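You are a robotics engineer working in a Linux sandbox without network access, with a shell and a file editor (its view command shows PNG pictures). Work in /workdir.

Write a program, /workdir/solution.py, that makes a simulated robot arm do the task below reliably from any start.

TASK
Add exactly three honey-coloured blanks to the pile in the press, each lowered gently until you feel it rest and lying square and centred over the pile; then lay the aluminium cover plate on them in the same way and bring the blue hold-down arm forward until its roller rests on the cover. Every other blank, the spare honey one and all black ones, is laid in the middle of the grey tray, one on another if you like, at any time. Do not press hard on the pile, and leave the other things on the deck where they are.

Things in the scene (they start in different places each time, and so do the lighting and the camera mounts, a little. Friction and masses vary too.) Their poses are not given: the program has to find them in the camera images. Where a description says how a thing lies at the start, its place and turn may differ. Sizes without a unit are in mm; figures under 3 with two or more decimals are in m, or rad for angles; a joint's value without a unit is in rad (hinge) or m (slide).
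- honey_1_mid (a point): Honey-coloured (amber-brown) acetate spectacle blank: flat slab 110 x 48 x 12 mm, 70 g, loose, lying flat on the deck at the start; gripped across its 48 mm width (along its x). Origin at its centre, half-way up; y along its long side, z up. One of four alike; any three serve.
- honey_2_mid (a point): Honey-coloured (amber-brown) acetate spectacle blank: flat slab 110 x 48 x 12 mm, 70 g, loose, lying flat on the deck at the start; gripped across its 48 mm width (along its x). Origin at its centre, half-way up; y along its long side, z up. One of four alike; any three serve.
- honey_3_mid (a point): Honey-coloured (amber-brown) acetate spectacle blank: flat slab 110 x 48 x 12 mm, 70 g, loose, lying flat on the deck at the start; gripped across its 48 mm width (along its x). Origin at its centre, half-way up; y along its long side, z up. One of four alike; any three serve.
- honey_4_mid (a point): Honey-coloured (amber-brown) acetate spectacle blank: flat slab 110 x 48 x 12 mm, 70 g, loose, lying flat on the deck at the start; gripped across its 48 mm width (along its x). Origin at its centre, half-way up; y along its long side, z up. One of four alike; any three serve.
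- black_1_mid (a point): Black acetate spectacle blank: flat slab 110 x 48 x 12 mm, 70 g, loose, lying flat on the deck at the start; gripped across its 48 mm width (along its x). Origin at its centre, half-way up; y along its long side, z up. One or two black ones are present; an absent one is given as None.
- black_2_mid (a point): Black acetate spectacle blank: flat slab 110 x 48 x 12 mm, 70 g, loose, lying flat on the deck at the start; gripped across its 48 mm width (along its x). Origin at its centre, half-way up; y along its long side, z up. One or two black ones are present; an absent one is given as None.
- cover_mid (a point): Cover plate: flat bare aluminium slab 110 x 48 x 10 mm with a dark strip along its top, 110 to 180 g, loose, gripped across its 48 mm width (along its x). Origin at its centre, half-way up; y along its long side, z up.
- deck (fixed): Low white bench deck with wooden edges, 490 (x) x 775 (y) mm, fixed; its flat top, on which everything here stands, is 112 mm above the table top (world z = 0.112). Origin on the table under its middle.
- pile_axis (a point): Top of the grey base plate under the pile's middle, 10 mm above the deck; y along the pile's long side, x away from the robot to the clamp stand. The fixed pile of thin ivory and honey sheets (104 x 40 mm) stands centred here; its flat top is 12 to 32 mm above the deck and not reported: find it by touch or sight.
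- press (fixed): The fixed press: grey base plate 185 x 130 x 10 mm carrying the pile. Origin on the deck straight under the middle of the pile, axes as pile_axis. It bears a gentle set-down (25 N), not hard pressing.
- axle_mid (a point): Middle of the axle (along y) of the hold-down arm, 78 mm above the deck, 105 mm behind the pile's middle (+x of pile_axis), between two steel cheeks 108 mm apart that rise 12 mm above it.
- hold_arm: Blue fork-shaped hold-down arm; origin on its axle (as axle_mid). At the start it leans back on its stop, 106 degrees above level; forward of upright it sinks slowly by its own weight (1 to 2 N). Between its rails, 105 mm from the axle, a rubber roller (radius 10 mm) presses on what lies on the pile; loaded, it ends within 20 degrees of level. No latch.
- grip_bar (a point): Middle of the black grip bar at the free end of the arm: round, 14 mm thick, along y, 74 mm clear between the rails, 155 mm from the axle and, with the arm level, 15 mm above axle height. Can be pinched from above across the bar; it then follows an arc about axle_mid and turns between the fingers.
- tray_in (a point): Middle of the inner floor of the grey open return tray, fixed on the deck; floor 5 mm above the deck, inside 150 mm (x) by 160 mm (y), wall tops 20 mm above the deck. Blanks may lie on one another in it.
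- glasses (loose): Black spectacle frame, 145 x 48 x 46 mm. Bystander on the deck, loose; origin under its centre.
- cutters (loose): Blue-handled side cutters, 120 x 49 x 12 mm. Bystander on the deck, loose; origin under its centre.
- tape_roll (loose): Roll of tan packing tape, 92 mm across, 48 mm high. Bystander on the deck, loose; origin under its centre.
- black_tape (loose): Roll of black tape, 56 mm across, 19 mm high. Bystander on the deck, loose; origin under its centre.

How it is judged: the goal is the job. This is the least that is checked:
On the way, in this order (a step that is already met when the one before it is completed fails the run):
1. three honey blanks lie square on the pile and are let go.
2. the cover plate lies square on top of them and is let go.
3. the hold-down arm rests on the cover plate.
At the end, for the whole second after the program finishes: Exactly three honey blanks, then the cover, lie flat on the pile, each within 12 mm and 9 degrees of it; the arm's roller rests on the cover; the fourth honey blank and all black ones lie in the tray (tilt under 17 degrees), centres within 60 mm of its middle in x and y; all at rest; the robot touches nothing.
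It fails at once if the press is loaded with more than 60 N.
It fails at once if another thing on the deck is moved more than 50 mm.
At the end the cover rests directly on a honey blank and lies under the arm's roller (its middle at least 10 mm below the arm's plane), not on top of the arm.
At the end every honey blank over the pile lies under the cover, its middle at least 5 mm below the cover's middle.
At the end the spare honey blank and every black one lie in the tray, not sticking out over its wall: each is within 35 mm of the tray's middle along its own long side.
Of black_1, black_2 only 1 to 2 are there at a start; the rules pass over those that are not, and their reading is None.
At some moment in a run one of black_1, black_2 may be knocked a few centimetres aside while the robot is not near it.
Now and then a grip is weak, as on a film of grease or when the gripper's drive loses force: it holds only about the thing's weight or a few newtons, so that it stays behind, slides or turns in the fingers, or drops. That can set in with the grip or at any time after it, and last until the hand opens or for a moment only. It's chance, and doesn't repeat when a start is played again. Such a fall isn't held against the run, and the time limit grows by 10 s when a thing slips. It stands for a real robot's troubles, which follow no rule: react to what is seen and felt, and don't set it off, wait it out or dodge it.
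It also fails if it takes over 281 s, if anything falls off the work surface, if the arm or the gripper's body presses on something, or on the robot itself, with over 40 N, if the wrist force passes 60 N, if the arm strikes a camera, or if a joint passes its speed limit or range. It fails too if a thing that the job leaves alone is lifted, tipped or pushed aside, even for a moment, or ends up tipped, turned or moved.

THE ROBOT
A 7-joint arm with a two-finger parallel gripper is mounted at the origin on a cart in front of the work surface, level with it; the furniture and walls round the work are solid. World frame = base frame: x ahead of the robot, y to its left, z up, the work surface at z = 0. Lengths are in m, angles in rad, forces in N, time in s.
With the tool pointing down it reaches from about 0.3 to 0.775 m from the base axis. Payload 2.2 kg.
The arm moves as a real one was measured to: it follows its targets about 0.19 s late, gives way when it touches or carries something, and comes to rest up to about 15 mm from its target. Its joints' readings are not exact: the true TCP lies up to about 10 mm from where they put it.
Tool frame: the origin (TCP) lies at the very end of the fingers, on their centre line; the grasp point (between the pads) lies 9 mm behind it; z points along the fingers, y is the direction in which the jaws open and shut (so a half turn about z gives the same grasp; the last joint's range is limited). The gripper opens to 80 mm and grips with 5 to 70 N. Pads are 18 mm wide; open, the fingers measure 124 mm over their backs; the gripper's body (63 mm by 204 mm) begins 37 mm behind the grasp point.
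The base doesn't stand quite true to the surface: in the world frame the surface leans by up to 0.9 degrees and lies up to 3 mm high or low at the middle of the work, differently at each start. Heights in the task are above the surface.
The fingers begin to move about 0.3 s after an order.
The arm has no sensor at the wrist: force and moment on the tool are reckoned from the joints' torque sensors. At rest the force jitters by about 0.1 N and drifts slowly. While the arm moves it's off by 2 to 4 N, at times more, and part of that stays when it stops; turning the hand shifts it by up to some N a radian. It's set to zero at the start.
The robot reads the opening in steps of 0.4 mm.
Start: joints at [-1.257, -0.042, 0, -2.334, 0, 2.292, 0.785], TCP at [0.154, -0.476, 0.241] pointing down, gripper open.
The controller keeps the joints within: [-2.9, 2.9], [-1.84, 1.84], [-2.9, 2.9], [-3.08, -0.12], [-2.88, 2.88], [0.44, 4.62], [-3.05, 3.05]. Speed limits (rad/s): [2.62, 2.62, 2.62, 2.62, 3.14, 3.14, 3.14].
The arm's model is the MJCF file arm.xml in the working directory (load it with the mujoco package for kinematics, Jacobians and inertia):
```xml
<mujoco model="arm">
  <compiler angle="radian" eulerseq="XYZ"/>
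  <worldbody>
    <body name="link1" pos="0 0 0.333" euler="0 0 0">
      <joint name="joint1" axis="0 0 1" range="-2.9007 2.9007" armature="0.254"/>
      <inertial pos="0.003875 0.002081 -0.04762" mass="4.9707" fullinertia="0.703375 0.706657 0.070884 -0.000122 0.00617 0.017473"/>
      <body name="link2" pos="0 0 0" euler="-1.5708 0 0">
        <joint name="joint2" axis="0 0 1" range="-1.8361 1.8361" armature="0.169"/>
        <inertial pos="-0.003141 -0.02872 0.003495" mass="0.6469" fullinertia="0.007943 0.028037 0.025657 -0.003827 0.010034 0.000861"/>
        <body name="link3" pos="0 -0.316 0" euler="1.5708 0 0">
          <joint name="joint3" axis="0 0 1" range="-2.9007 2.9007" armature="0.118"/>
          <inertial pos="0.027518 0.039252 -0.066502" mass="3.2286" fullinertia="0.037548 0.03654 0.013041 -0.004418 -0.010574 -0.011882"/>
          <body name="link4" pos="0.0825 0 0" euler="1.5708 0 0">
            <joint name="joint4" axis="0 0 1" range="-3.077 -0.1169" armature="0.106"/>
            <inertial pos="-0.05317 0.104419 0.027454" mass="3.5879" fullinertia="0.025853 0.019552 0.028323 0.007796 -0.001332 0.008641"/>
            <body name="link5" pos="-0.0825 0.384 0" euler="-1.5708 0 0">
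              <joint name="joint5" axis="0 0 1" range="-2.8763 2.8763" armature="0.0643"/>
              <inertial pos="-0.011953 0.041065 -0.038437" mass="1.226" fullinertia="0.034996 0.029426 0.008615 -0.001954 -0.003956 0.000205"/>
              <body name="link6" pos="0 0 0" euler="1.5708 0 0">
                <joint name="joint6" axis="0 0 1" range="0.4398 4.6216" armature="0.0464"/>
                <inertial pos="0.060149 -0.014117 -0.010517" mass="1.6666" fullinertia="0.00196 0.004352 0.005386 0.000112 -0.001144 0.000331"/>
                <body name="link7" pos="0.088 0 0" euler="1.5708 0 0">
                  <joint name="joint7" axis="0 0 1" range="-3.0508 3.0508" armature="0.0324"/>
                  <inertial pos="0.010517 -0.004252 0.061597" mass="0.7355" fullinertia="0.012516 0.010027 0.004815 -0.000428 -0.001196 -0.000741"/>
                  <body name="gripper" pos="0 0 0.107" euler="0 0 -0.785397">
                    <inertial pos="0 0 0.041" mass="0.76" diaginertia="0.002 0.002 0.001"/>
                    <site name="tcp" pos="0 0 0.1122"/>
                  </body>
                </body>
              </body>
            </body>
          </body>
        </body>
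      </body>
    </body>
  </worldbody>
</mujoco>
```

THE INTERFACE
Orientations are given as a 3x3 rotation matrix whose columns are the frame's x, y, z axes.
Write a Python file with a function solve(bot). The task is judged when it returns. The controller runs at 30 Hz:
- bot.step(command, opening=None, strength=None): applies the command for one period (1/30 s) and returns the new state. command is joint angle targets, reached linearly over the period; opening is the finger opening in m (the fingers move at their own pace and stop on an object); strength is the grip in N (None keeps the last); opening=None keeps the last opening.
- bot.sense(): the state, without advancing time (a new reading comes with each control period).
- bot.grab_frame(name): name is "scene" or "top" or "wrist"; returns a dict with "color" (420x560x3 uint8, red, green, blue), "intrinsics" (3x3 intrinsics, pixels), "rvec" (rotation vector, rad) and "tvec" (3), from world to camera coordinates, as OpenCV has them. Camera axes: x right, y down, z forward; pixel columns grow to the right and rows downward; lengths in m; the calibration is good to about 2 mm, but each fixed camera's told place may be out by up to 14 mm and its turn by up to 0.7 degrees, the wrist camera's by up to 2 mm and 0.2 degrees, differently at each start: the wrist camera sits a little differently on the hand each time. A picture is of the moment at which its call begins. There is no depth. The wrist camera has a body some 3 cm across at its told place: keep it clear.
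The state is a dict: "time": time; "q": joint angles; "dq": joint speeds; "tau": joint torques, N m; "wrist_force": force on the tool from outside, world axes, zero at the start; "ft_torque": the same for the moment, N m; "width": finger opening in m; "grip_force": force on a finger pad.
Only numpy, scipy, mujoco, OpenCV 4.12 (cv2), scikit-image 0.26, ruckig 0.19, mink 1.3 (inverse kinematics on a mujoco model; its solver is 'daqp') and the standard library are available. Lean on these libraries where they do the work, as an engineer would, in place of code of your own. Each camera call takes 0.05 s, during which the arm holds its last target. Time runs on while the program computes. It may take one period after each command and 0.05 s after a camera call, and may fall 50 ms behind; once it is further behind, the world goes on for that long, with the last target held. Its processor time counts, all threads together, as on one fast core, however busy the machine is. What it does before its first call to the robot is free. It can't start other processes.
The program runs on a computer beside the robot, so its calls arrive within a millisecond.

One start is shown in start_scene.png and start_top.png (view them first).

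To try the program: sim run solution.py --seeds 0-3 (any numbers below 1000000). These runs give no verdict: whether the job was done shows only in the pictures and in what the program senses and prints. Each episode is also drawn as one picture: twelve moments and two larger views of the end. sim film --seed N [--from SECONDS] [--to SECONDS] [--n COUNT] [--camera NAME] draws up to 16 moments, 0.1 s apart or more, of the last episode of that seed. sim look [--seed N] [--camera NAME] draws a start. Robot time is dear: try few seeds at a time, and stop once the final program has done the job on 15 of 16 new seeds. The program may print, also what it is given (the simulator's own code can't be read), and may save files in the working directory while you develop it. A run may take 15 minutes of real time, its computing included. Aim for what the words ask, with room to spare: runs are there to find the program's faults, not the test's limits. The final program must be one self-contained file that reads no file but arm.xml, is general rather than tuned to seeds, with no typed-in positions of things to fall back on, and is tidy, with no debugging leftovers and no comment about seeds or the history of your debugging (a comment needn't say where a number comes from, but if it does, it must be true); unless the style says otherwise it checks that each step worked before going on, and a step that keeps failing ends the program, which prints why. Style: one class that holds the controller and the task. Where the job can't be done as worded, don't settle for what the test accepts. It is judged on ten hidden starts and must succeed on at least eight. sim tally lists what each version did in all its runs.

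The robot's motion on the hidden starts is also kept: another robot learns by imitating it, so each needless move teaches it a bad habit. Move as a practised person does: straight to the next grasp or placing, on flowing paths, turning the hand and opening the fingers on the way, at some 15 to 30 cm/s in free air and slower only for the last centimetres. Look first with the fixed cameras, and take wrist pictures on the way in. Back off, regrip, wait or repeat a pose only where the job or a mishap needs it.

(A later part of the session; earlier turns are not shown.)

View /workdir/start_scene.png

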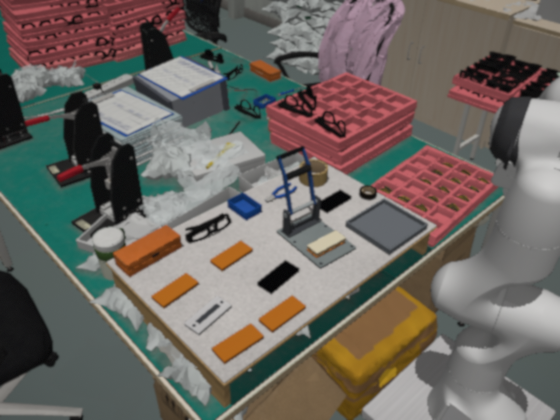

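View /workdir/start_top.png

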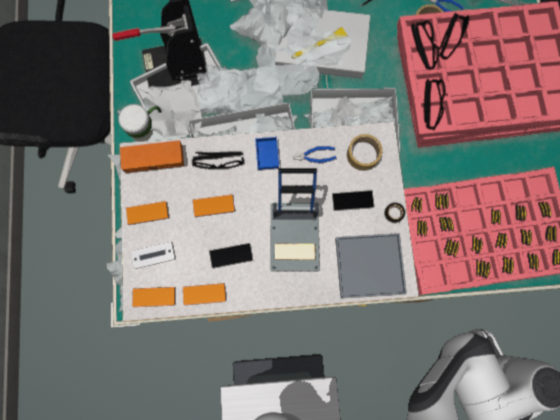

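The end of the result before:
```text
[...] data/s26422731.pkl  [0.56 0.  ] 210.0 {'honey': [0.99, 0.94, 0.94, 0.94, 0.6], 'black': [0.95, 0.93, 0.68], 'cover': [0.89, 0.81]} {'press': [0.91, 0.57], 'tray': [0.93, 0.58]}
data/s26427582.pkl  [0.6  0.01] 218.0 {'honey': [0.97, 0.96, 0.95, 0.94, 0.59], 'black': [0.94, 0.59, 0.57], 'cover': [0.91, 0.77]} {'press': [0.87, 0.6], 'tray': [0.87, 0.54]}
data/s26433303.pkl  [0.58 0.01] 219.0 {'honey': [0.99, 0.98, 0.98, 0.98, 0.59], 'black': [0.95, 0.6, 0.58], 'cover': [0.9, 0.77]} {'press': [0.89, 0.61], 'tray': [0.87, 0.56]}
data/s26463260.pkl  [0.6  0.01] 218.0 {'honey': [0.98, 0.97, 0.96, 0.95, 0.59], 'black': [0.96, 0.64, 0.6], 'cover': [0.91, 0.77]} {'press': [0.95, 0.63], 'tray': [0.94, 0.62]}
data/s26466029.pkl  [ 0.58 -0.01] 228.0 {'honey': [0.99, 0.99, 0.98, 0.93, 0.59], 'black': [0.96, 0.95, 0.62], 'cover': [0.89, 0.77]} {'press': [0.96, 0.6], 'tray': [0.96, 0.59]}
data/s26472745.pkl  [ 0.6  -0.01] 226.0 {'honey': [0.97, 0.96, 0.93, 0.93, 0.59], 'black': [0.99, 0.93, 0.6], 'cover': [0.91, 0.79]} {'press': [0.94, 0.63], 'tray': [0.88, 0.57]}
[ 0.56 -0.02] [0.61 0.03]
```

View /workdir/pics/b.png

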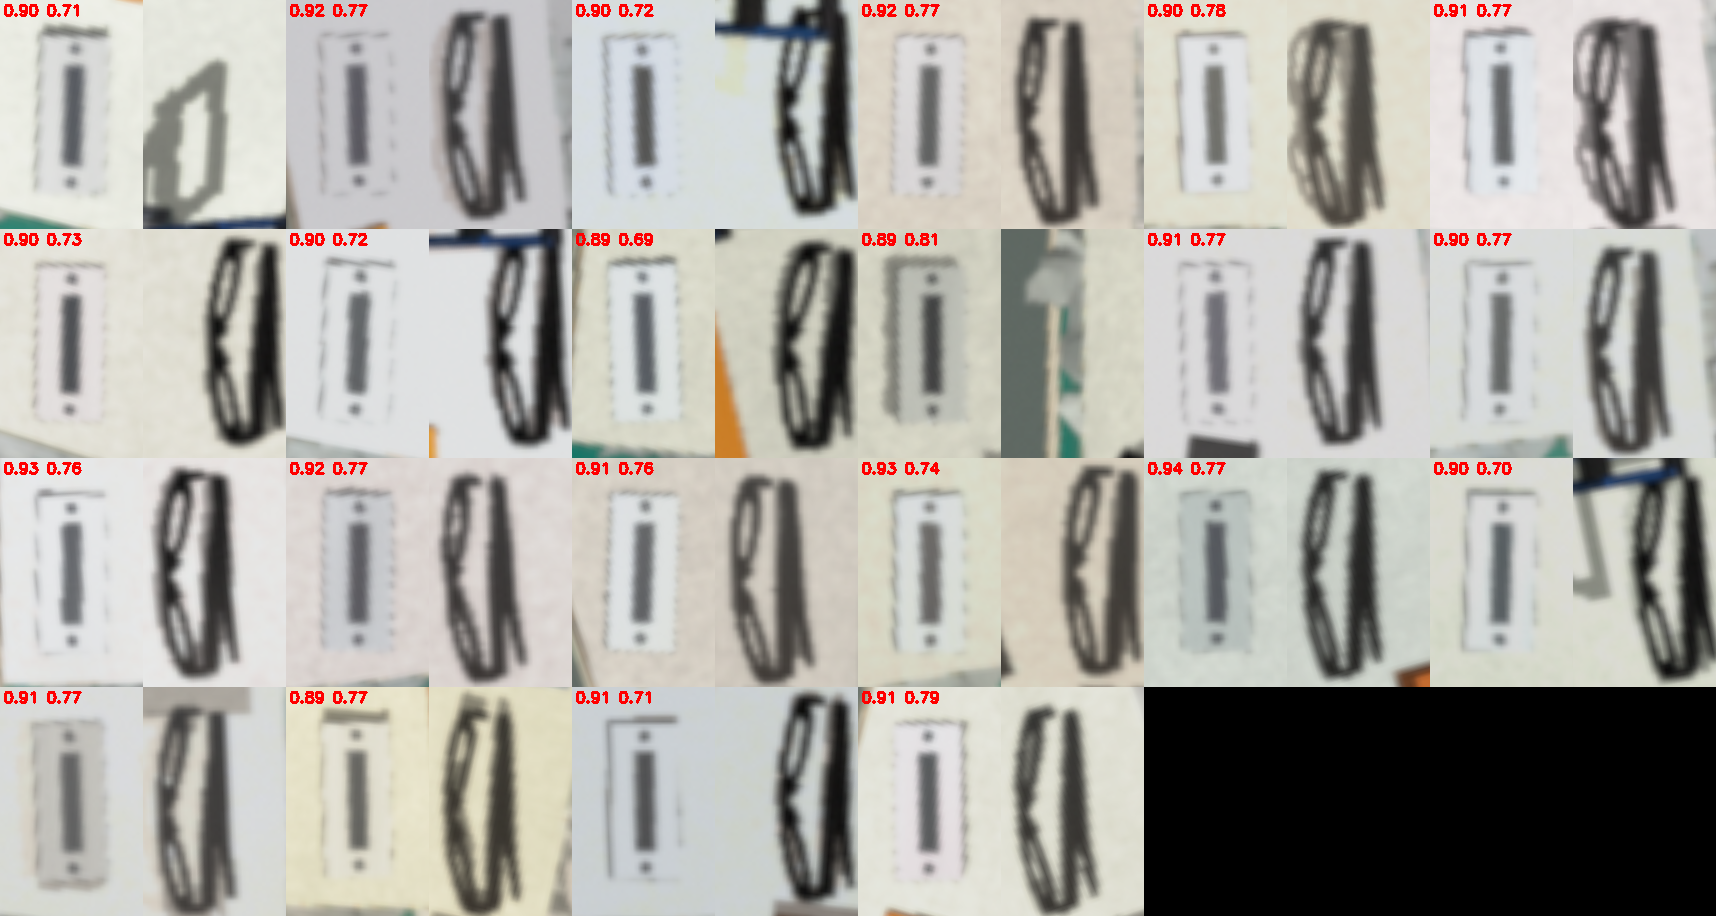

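```bash
cd /workdir && wc -l solution.py && sed -n 1,420p solution.py
```

```bash
cd /workdir && sed -n 420,800p solution.py
```

```bash
cd /workdir && sed -n 800,1200p solution.py; cat mkdev.py; sim tally
```

```text
1203 solution.py
"""Stack three honey blanks and the cover in the press, close it, and lay the other blanks in the tray.

A pose is (x, y, z, yaw, roll about y, lean about x). The hand's frame is laid out like a slab's: origin at
the TCP, x along the jaws, y towards the wrist camera, z up the fingers. The fixed cameras find everything
roughly, the wrist camera corrects each goal on the way in, and every set-down ends by touch.
"""
import itertools
from collections import deque
from types import SimpleNamespace as Record

import cv2
import mink
import mujoco
import numpy as np
import ruckig
from scipy.interpolate import BSpline, make_interp_spline
from scipy.ndimage import gaussian_filter1d
from scipy.optimize import least_squares
from scipy.spatial.transform import Rotation

# The scene.
DECK_Z = 0.112
DECK_HALF = np.array([0.245, 0.3875])
SLAB_HALF = {"honey": (0.024, 0.055, 0.006), "black": (0.024, 0.055, 0.006), "cover": (0.024, 0.055, 0.005)}
TRAY_FLOOR = 0.005
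AXLE = np.array([0.105, 0.0, 0.078])
ARM_OPEN = np.radians(106)
ROLLER = (0.105, -0.003)  # along and above the hold-down arm, from its axle
BAR = (0.155, 0.015)
ROLLER_RADIUS = 0.010

# Looks from above for template matching: rectangles (x from, x to, half length in y, all in mm; shade).
SKETCH = {
    "honey": [(-34, 34, 65, 0), (-24, 24, 55, 1)],
    "black": [(-34, 34, 65, 0), (-24, 24, 55, 1)],
    "cover": [(-22, 22, 56, 0), (-3.5, 3.5, 49.5, 1), (-3.5, 3.5, 42.5, 0), (-7, 7, 35, 1)],
    "press": [(-60, 130, 75, 0), (-50, 150, 65, 1), (-20, 20, 52, 0)],
    "pile": [(-30, 30, 58, 0), (-20, 20, 52, 1)],
    "tray": [(-90, 90, 95, 0), (-80, 80, 85, 1)],
    "deck": [(-270, 270, 410, 1), (-245, 245, 387, 0)],
}
HALF_TURN = np.linspace(-1.5, 1.5, 16)  # the yaws at which a slab is looked for

# The robot. Its springs, dampers (per joint, and at the flange) and friction were fitted to recorded motion.
PERIOD = 1 / 30
PREVIEW = 3 * PERIOD
LAG = PREVIEW + 0.064
JOINT_SPRING = np.diag([35.0, 27, 40, 20, 30, 23, 6])
JOINT_DAMPER = np.diag([4.4, 6.1, 3.0, 4.8, 3.2, 2.1, 0.7])
FLANGE_SPRING = np.diag([415.0] * 3 + [17.0] * 3)
FLANGE_DAMPER = np.diag([43.0] * 3 + [2.4] * 3)
FRICTION = np.array([0.8, 0.95, 0.8, 0.65, 0.9, 0.75, 0.3])
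TOOL_IN_HAND = np.array([[0.0, 1, 0], [1, 0, 0], [0, 0, -1]])
HAND_BOXES = [((0, 0, 0.088), (0.102, 0.0315, 0.042), 0.0),  # centre, half sizes, rounding: the gripper's body,
              ((0, 0.067, 0.092), (0.005, 0.005, 0.005), 0.015),  # the camera,
              ((0.05, 0, 0.140), (0.025, 0.015, 0.005), 0.015),  # the handle on the last link
              ((0, 0, 0.200), (0.025, 0.025, 0.050), 0.030)]  # and that link
WRIST_BOX = ((0, 0.035, 0), (0.025, 0.060, 0.025), 0.028)  # the housing of joint 6, y along its axis

# The way of working.
CRUISE_SPEED = 0.28
TURN_SPEED = 1.5
ELBOW_SPEED = 0.8
CREEP_SPEED = 0.012
SLAB_OPENING = 0.068
NARROW_OPENING = 0.057
BAR_OPENING = 0.048
SLAB_GRIP = 40.0
BAR_GRIP = 20.0
TIP_GAP = 0.0035  # fingertips above the underside of a gripped slab
CLOSE_LOOK = 0.085  # every grasp rests on a wrist picture from no further than this
LAYING_ROOM = 0.002  # least gap between the gripper's body and the press's stand at a set-down
TOUCH_FORCE = 3.0
BUMP_FORCE = 15.0
MAX_TRIES = 5


class Mishap(Exception):
    """A step did not work."""


def rotation(pose):
    return Rotation.from_euler("ZYX", pose[..., 3:]).as_matrix()


def to_world(pose, points):
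    return np.asarray(points) @ rotation(pose).T + pose[:3]


def to_local(pose, points):
    return (np.asarray(points) - pose[:3]) @ rotation(pose)


def make_pose(position, matrix, near_yaw):
    angles = Rotation.from_matrix(matrix).as_euler("ZYX")
    angles[..., 0] += 2 * np.pi * np.round((near_yaw - angles[..., 0]) / (2 * np.pi))
    return np.concatenate([position, angles], axis=-1)


def compose(outer, inner):
    inner = np.asarray(inner, float)
    return make_pose(to_world(outer, inner[..., :3]), rotation(outer) @ rotation(inner), outer[3] + inner[..., 3])


def invert(pose):
    return make_pose(to_local(pose, np.zeros(3)), rotation(pose).T, -pose[3])


def facing(pose, yaw):
    """The pose of a symmetric thing, given half turns until its yaw is nearest to `yaw`."""
    turns = round((yaw - pose[3]) / np.pi)
    return np.r_[pose[:3], pose[3] + turns * np.pi, pose[4:] * (-1) ** turns]


def raised(pose, height):
    return pose + [0, 0, height, 0, 0, 0]


def corners(centre, half):
    return np.array(centre) + np.array(list(itertools.product((-1, 1), repeat=3))) * half


def box_distance(points, centre, half, rounding):
    beyond = np.abs(points - centre) - half
    return np.linalg.norm(np.maximum(beyond, 0), axis=-1) + np.minimum(beyond.max(axis=-1), 0) - rounding


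def project(view, points):
    pixels = points @ view.matrix[:, :3].T + view.matrix[:, 3]
    return pixels[:, :2] / pixels[:, 2:]


def wrist_frames(poses):
    """For hand poses, the centre of joint 6 and its axes (outward, along the joint, up the hand)."""
    up = rotation(poses)[:, :, 2]
    flange = poses[:, :3] + 0.219 * up
    axis = np.cross(up, flange * [1, 1, 0])
    axis /= np.linalg.norm(axis, axis=1, keepdims=True)
    outward = np.cross(axis, up)
    return flange - 0.088 * outward, np.stack([outward, axis, up], axis=2)


def elbow_angles(poses):
    upper, fore = np.hypot(0.316, 0.0825), np.hypot(0.384, 0.0825)
    reach = np.linalg.norm(wrist_frames(poses)[0] - [0, 0, 0.333], axis=1)
    return np.arccos(np.clip((upper ** 2 + fore ** 2 - reach ** 2) / (2 * upper * fore), -1, 1))


def on_arm(angle, along, above, side=0.0):
    """A point of the hold-down arm, in the frame of the press."""
    c, s = np.cos(angle), np.sin(angle)
    return AXLE + np.stack(np.broadcast_arrays(above * s - along * c, side, along * s + above * c), axis=-1)


class PressLoader:
    """The arm's controller, its eyes and the task."""

    def __init__(self, bot):
        cv2.setNumThreads(1)
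        self.bot = bot
        model = mujoco.MjModel.from_xml_path("arm.xml")
        self.planned, self.measured = mink.Configuration(model), mink.Configuration(model)
        self.tool_task = mink.FrameTask("tcp", "site", 1.0, 1.0)
        self.elbow_task = mink.PostureTask(model, cost=[0, 0, 0.02, 0, 0, 0, 0])
        self.elbow_task.set_target(np.zeros(7))
        self.joint_limits = [mink.ConfigurationLimit(model, min_distance_from_limits=0.03)]

        self.read(bot.sense())
        self.planned.update(np.array(self.state["q"]))
        self.pose = self.hand = facing(self.hand, -np.pi)  # the reference that the hand follows
        self.trail = deque([(self.now, self.planned.q, self.pose)], maxlen=30)
        self.forces = deque(maxlen=30)
        self.trim, self.error = np.zeros(7), np.zeros(7)
        self.opening, self.strength = SLAB_OPENING, SLAB_GRIP

        self.deck = self.press = self.tray = None
        self.slabs = []
        self.clutter = self.tall = None  # points on the bystanders, as the top camera puts them
        self.anchors = {}  # per thing: where the top camera put it, and how far that was out
        self.white = None  # the deck's brightness in the top camera
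        self.lens = None  # the wrist camera's projection from the hand's frame
        self.last_picture = -np.inf
        self.held = None
        self.unfinished = None  # a slab that a mishap has left somewhere, and where it was going
        self.setbacks = 0  # mishaps since a step last worked
        self.arm_angle = ARM_OPEN
        self.closed = False
        self.leaning = None  # a blank in the tray that has slid half off the one under it

    # ---------------------------------------------------------------- the task

    def run(self):
        try:
            self.survey()
            while not self.closed:
                try:
                    self.do_next_step()
                except Mishap as why:
                    print(f"{self.now:.1f} s: {why}.")
                    self.setbacks += 1
                    if self.setbacks >= MAX_TRIES:
                        raise Mishap(f"{MAX_TRIES} tries in a row failed, the last because {why}") from why
            print(f"Done after {self.now:.0f} s.")
        except Mishap as why:
            print(f"Giving up after {self.now:.0f} s: {why}.")

    def do_next_step(self):
        if self.leaning:
            return self.push_flat(self.leaning)
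        slab, place = job = self.unfinished or self.next_job()
        if slab is None:
            return self.close_press()
        self.unfinished = job
        if self.held and self.held is not slab:
            self.put_aside()
        if slab.lost:
            self.find_again(slab)
        if not self.held:
            if place is self.press and not self.press.fits and self.anchors:
                self.visit_press()
            self.pick(slab, place)
        if place is self.press and not self.press.fits or not self.can_lay(slab, place):
            self.put_aside()
            raise Mishap(f"the {slab.kind} slab could not be laid squarely as it was held")
        self.lay(slab, place)
        self.unfinished = None

    def next_job(self):
        """The slab to move next and where it goes (no slab: close the press).

        The black blanks go first, so that the spare honey one lies on top and holds them if they are knocked.
        """
        def order(slab):
            away = np.linalg.norm(slab.pose[:2] - self.tray.pose[:2])
            return self.hemmed_in(slab), -slab.pose[0] if slab.kind == "black" else away

        loose = [s for s in self.slabs if s.place is None]
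        spare = None if any(s.kind == "honey" and s.place is self.tray for s in self.slabs) else "honey"
        for kind, place in (("black", self.tray), (spare, self.tray), ("honey", self.press), ("cover", self.press)):
            if choice := [s for s in loose if s.kind == kind]:
                return min(choice, key=order), place
        return None, self.press

    def hemmed_in(self, slab):
        return self.finger_room(slab.pose[None], NARROW_OPENING, slab)[0] < 0

    def put_aside(self):
        slab = self.held
        self.lay(slab, self.vacant_spot())
        slab.place, slab.tumbled = None, True

    def unchecked(self):
        return [p.stack[-1] for p in (self.tray, self.press) if p.stack and not p.stack[-1].checked]

    def visit_press(self):
        """Look at the pile from close by, should no picture have caught it in passing."""
        over = self.square_to(compose(self.press.pose, (-0.03, 0, 0.11, 0, 0, 0)), self.pose[3])
        self.travel(lambda: over, headroom=0.0, watch=[self.press])
        self.look_at_press(self.press)
        if not self.press.fits:
            raise Mishap("the wrist camera does not find the press")

    def pick(self, slab, place):
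        side, hold, opening = self.choose_grasp(slab, place)
        self.strength, slab.looks, self.press.looks = SLAB_GRIP, 0, 0
        try:
            touched = self.travel(lambda: compose(facing(slab.pose, side), hold), headroom=0.085, target=slab,
                                  opening=opening, watch=self.unchecked() + [slab, self.press])
            slab.in_hand = compose(invert(self.hand), facing(slab.pose, side)) * [0, 1, 1, 0, 0, 1]
            if touched and invert(slab.in_hand)[2] > hold[2] + 0.005:
                raise Mishap(f"a finger met something beside the {slab.kind} slab")
            self.grip(2 * SLAB_HALF[slab.kind][0])
        except Mishap:
            slab.lost = self.unfinished[0] is slab
            raise
        self.held, slab.moved, slab.last_held = slab, True, slab.pose

    def choose_grasp(self, slab, place):
        """The camera's side, the hand's pose on the slab and the opening that leave room with least ado."""
        shift, lean, lift = (a.ravel() for a in np.meshgrid(np.linspace(-0.036, 0.036, 7), np.linspace(-0.5, 0.5, 9),
                                                            (0, 0.002)))
        holds = np.zeros((len(shift), 6))
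        holds[:, 1], holds[:, 5] = shift, lean
        holds[:, 2] = TIP_GAP - SLAB_HALF[slab.kind][2] + 0.007 * abs(lean) + lift
        plain = 25 * abs(shift) + 1500 * shift ** 2 + 5 * abs(lean) + 200 * lift
        bearing = np.arctan2(slab.pose[1], slab.pose[0])
        options = []
        for side in slab.pose[3] + np.pi * np.arange(-2, 3):
            last_joint = abs(bearing - side - np.pi / 4)
            if last_joint > 2.85:
                continue
            poses = compose(facing(slab.pose, side), holds)
            regrip = self.clearance(compose(self.square_to(self.seat(slab, place), side), holds)) < LAYING_ROOM
            costs = (plain + 3 * regrip + last_joint + 0.5 * abs(side - self.pose[3])
                     + 500 * np.maximum(0.012 - self.clearance(poses), 0))
            for opening, extra in ((SLAB_OPENING, 0), (NARROW_OPENING, 0.3)):
                total = costs + extra + 300 * np.maximum(0.003 - self.finger_room(poses, opening, slab), 0)
                options.append((total.min(), side, holds[np.argmin(total)], opening))
        return min(options, key=lambda option: option[0])[1:]

    def stack_height(self, place):
        return place.floor + sum(2 * SLAB_HALF[s.kind][2] for s in place.stack)

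    def seat(self, slab, place):
        """Where the slab lies when it rests on the place's stack."""
        return compose(place.pose, (*place.offset, self.stack_height(place) + SLAB_HALF[slab.kind][2], 0, 0, 0))

    @staticmethod
    def square_to(pose, yaw):
        """A symmetric thing's pose, turned for a hand that keeps its camera to the left or right as at `yaw`."""
        return facing(pose, 0.0 if yaw > -np.pi / 2 else -np.pi)

    def laying_pose(self, slab, seat):
        """The hand's pose that brings the slab flat on the seat, or as flat as leaning the hand can."""
        lean = slab.in_hand[5] - np.clip(slab.in_hand[5], -0.6, 0.6)
        return compose(compose(seat, [0, 0, 0.055 * abs(np.sin(lean)), 0, 0, lean]), invert(slab.in_hand))

    def can_lay(self, slab, place):
        pose = self.laying_pose(slab, self.square_to(self.seat(slab, place), self.pose[3]))
        return abs(slab.in_hand[5]) < 0.6 and self.clearance(pose[None])[0] > LAYING_ROOM - 0.002

    def vacant_spot(self):
        """The nearest spot, well clear of the press, that a slab has been taken from."""
        spots = [self.square_to(raised(self.corrected(s.surveyed), -SLAB_HALF[s.kind][2]), self.pose[3])
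                 for s in self.slabs if s.place or s is self.held]
        room = self.clearance(np.array(spots))
        best = np.argmin([np.linalg.norm(spot[:2] - self.press.pose[:2]) for spot in spots] + (room < 0.03))
        return Record(kind="deck", pose=spots[best], floor=0.0, offset=(0, 0), stack=[], opening=SLAB_OPENING)

    def lay(self, slab, place):
        """Carry the held slab to the place, lower it until it rests, and let go."""
        side = self.square_to(place.pose, self.pose[3])[3]
        slab.looks, place.looks, slab.felt = 0, 0, False
        try:
            slab.felt = self.travel(lambda: self.laying_pose(slab, facing(self.seat(slab, place), side)),
                                    headroom=0.05, watch=[slab, place], doubt=0.003 if place.stack else 0.006)
            if not slab.felt:
                self.look_in_hand(slab, fussy=False)
            slab.pose = compose(self.hand, slab.in_hand)
            early = slab.pose[2] - self.seat(slab, place)[2]
            if slab.felt and abs(early) < 0.008:
                place.floor += np.clip(early, -0.002, 0.002) if place.stack else early
            elif early < -0.008 and not slab.felt:
                place.floor += early
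                raise Mishap("nothing was felt under the slab")
        except Mishap as why:
            if self.state["width"] > 0.044:
                raise
            self.held, slab.pose = None, slab.last_held
            slab.lost = np.linalg.norm(slab.pose[:3] - self.seat(slab, place)[:3]) > 0.025
            if slab.lost:
                raise
            print(f"{self.now:.1f} s: {why} just above its seat.")
            slab.pose = self.seat(slab, place)
        self.release(place.opening, meanwhile=self.look_for_knocks)
        slab.place, slab.seat, slab.checked, slab.looks = place, self.seat(slab, place), False, 0
        place.stack.append(slab)

    def push_flat(self, slab):
        """Push a leaning blank, which leaves no room for a finger, off the stack and onto the tray's floor."""
        if self.held:
            self.put_aside()
        tray = self.square_to(self.tray.pose, self.pose[3])
        across, along, _ = to_local(tray, slab.pose[:3])
        height = self.stack_height(self.tray) + 0.004
        start, end = (compose(tray, (x, along / 2, height, 0, 0, 0))
                      for x in (across - 0.05 * np.sign(across), 0.0125 * np.sign(across)))
        self.travel(lambda: start, opening=0.001)
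        self.follow(np.linspace(self.pose, end, 30), speed=0.03, stiff=False)
        self.wait(LAG)
        self.leaning = None

    def close_press(self):
        """Pinch the grip bar and lead the hold-down arm along its arc until the roller is felt on the cover."""
        def pinch(angle):
            return compose(self.press.pose, np.r_[on_arm(angle, *BAR) - [0, 0, 0.008], side, 0, 0])

        side = self.square_to(self.press.pose, self.pose[3])[3] - self.press.pose[3]
        resting = np.arcsin((self.stack_height(self.press) + ROLLER_RADIUS - ROLLER[1] - AXLE[2]) / ROLLER[0])
        start = self.arm_angle - 0.025 * (self.arm_angle > np.pi / 2)  # closing draws the arm off its stop, not into it
        self.strength = BAR_GRIP
        self.travel(lambda: pinch(start), headroom=0.055, watch=self.unchecked(), opening=BAR_OPENING)
        rested = False
        try:
            self.grip(0.013)
            arc = np.array([pinch(angle) for angle in np.linspace(start, resting - 0.09, 150)])
            touched = self.follow(arc, creep=0.09 * BAR[0] + 0.005, speed=0.18, stiff=False)
            rested = touched and self.state["width"] > 0.008
        except Mishap as why:
            print(f"{self.now:.1f} s: {why}.")
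        self.release(0.034)
        self.rise(0.07)
        self.arm_angle, before = self.see_arm_angle(), np.inf
        while not rested and resting + 0.09 < self.arm_angle < min(np.pi / 2, before - 0.01):  # still sinking
            self.wait(0.7)
            self.arm_angle, before = self.see_arm_angle(), self.arm_angle
        if abs(self.arm_angle - resting) > (0.2 if rested else 0.09):
            raise Mishap(f"the hold-down arm stands at {np.degrees(self.arm_angle):.0f} degrees")
        self.closed = True

    def rise(self, height):
        self.follow(np.linspace(self.pose, raised(self.pose, height), 30), brisk=True)
        self.wait(LAG, stiff=True)

    def find_again(self, slab):
        """Look for a slab that is not where it should be: first under the hand, then all over the deck."""
        self.opening = SLAB_OPENING
        if self.state["width"] > 0.040:
            self.release(SLAB_OPENING)
        ground = self.corrected(np.r_[slab.pose[:2], DECK_Z, 0, 0, 0])
        height = max(ground[2] + 0.13, self.press.pose[2] + self.stack_height(self.press) + 0.07)
        over = np.r_[slab.pose[:2], height, self.pose[3:]]
        if np.linalg.norm(over[:2] - self.pose[:2]) < 0.03 or self.clearance(over[None])[0] < 0.01:
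            self.rise(max(height - self.pose[2], 0.01))
        else:
            self.travel(lambda: over, headroom=0.0)
        slab.tumbled = True
        if self.search_under_hand(slab, ground) or self.search_from_top(slab, 0.8):
            return
        lookout = np.r_[to_world(self.tray.pose, (-0.10, -0.14, 0.15)), self.pose[3], 0, 0]
```

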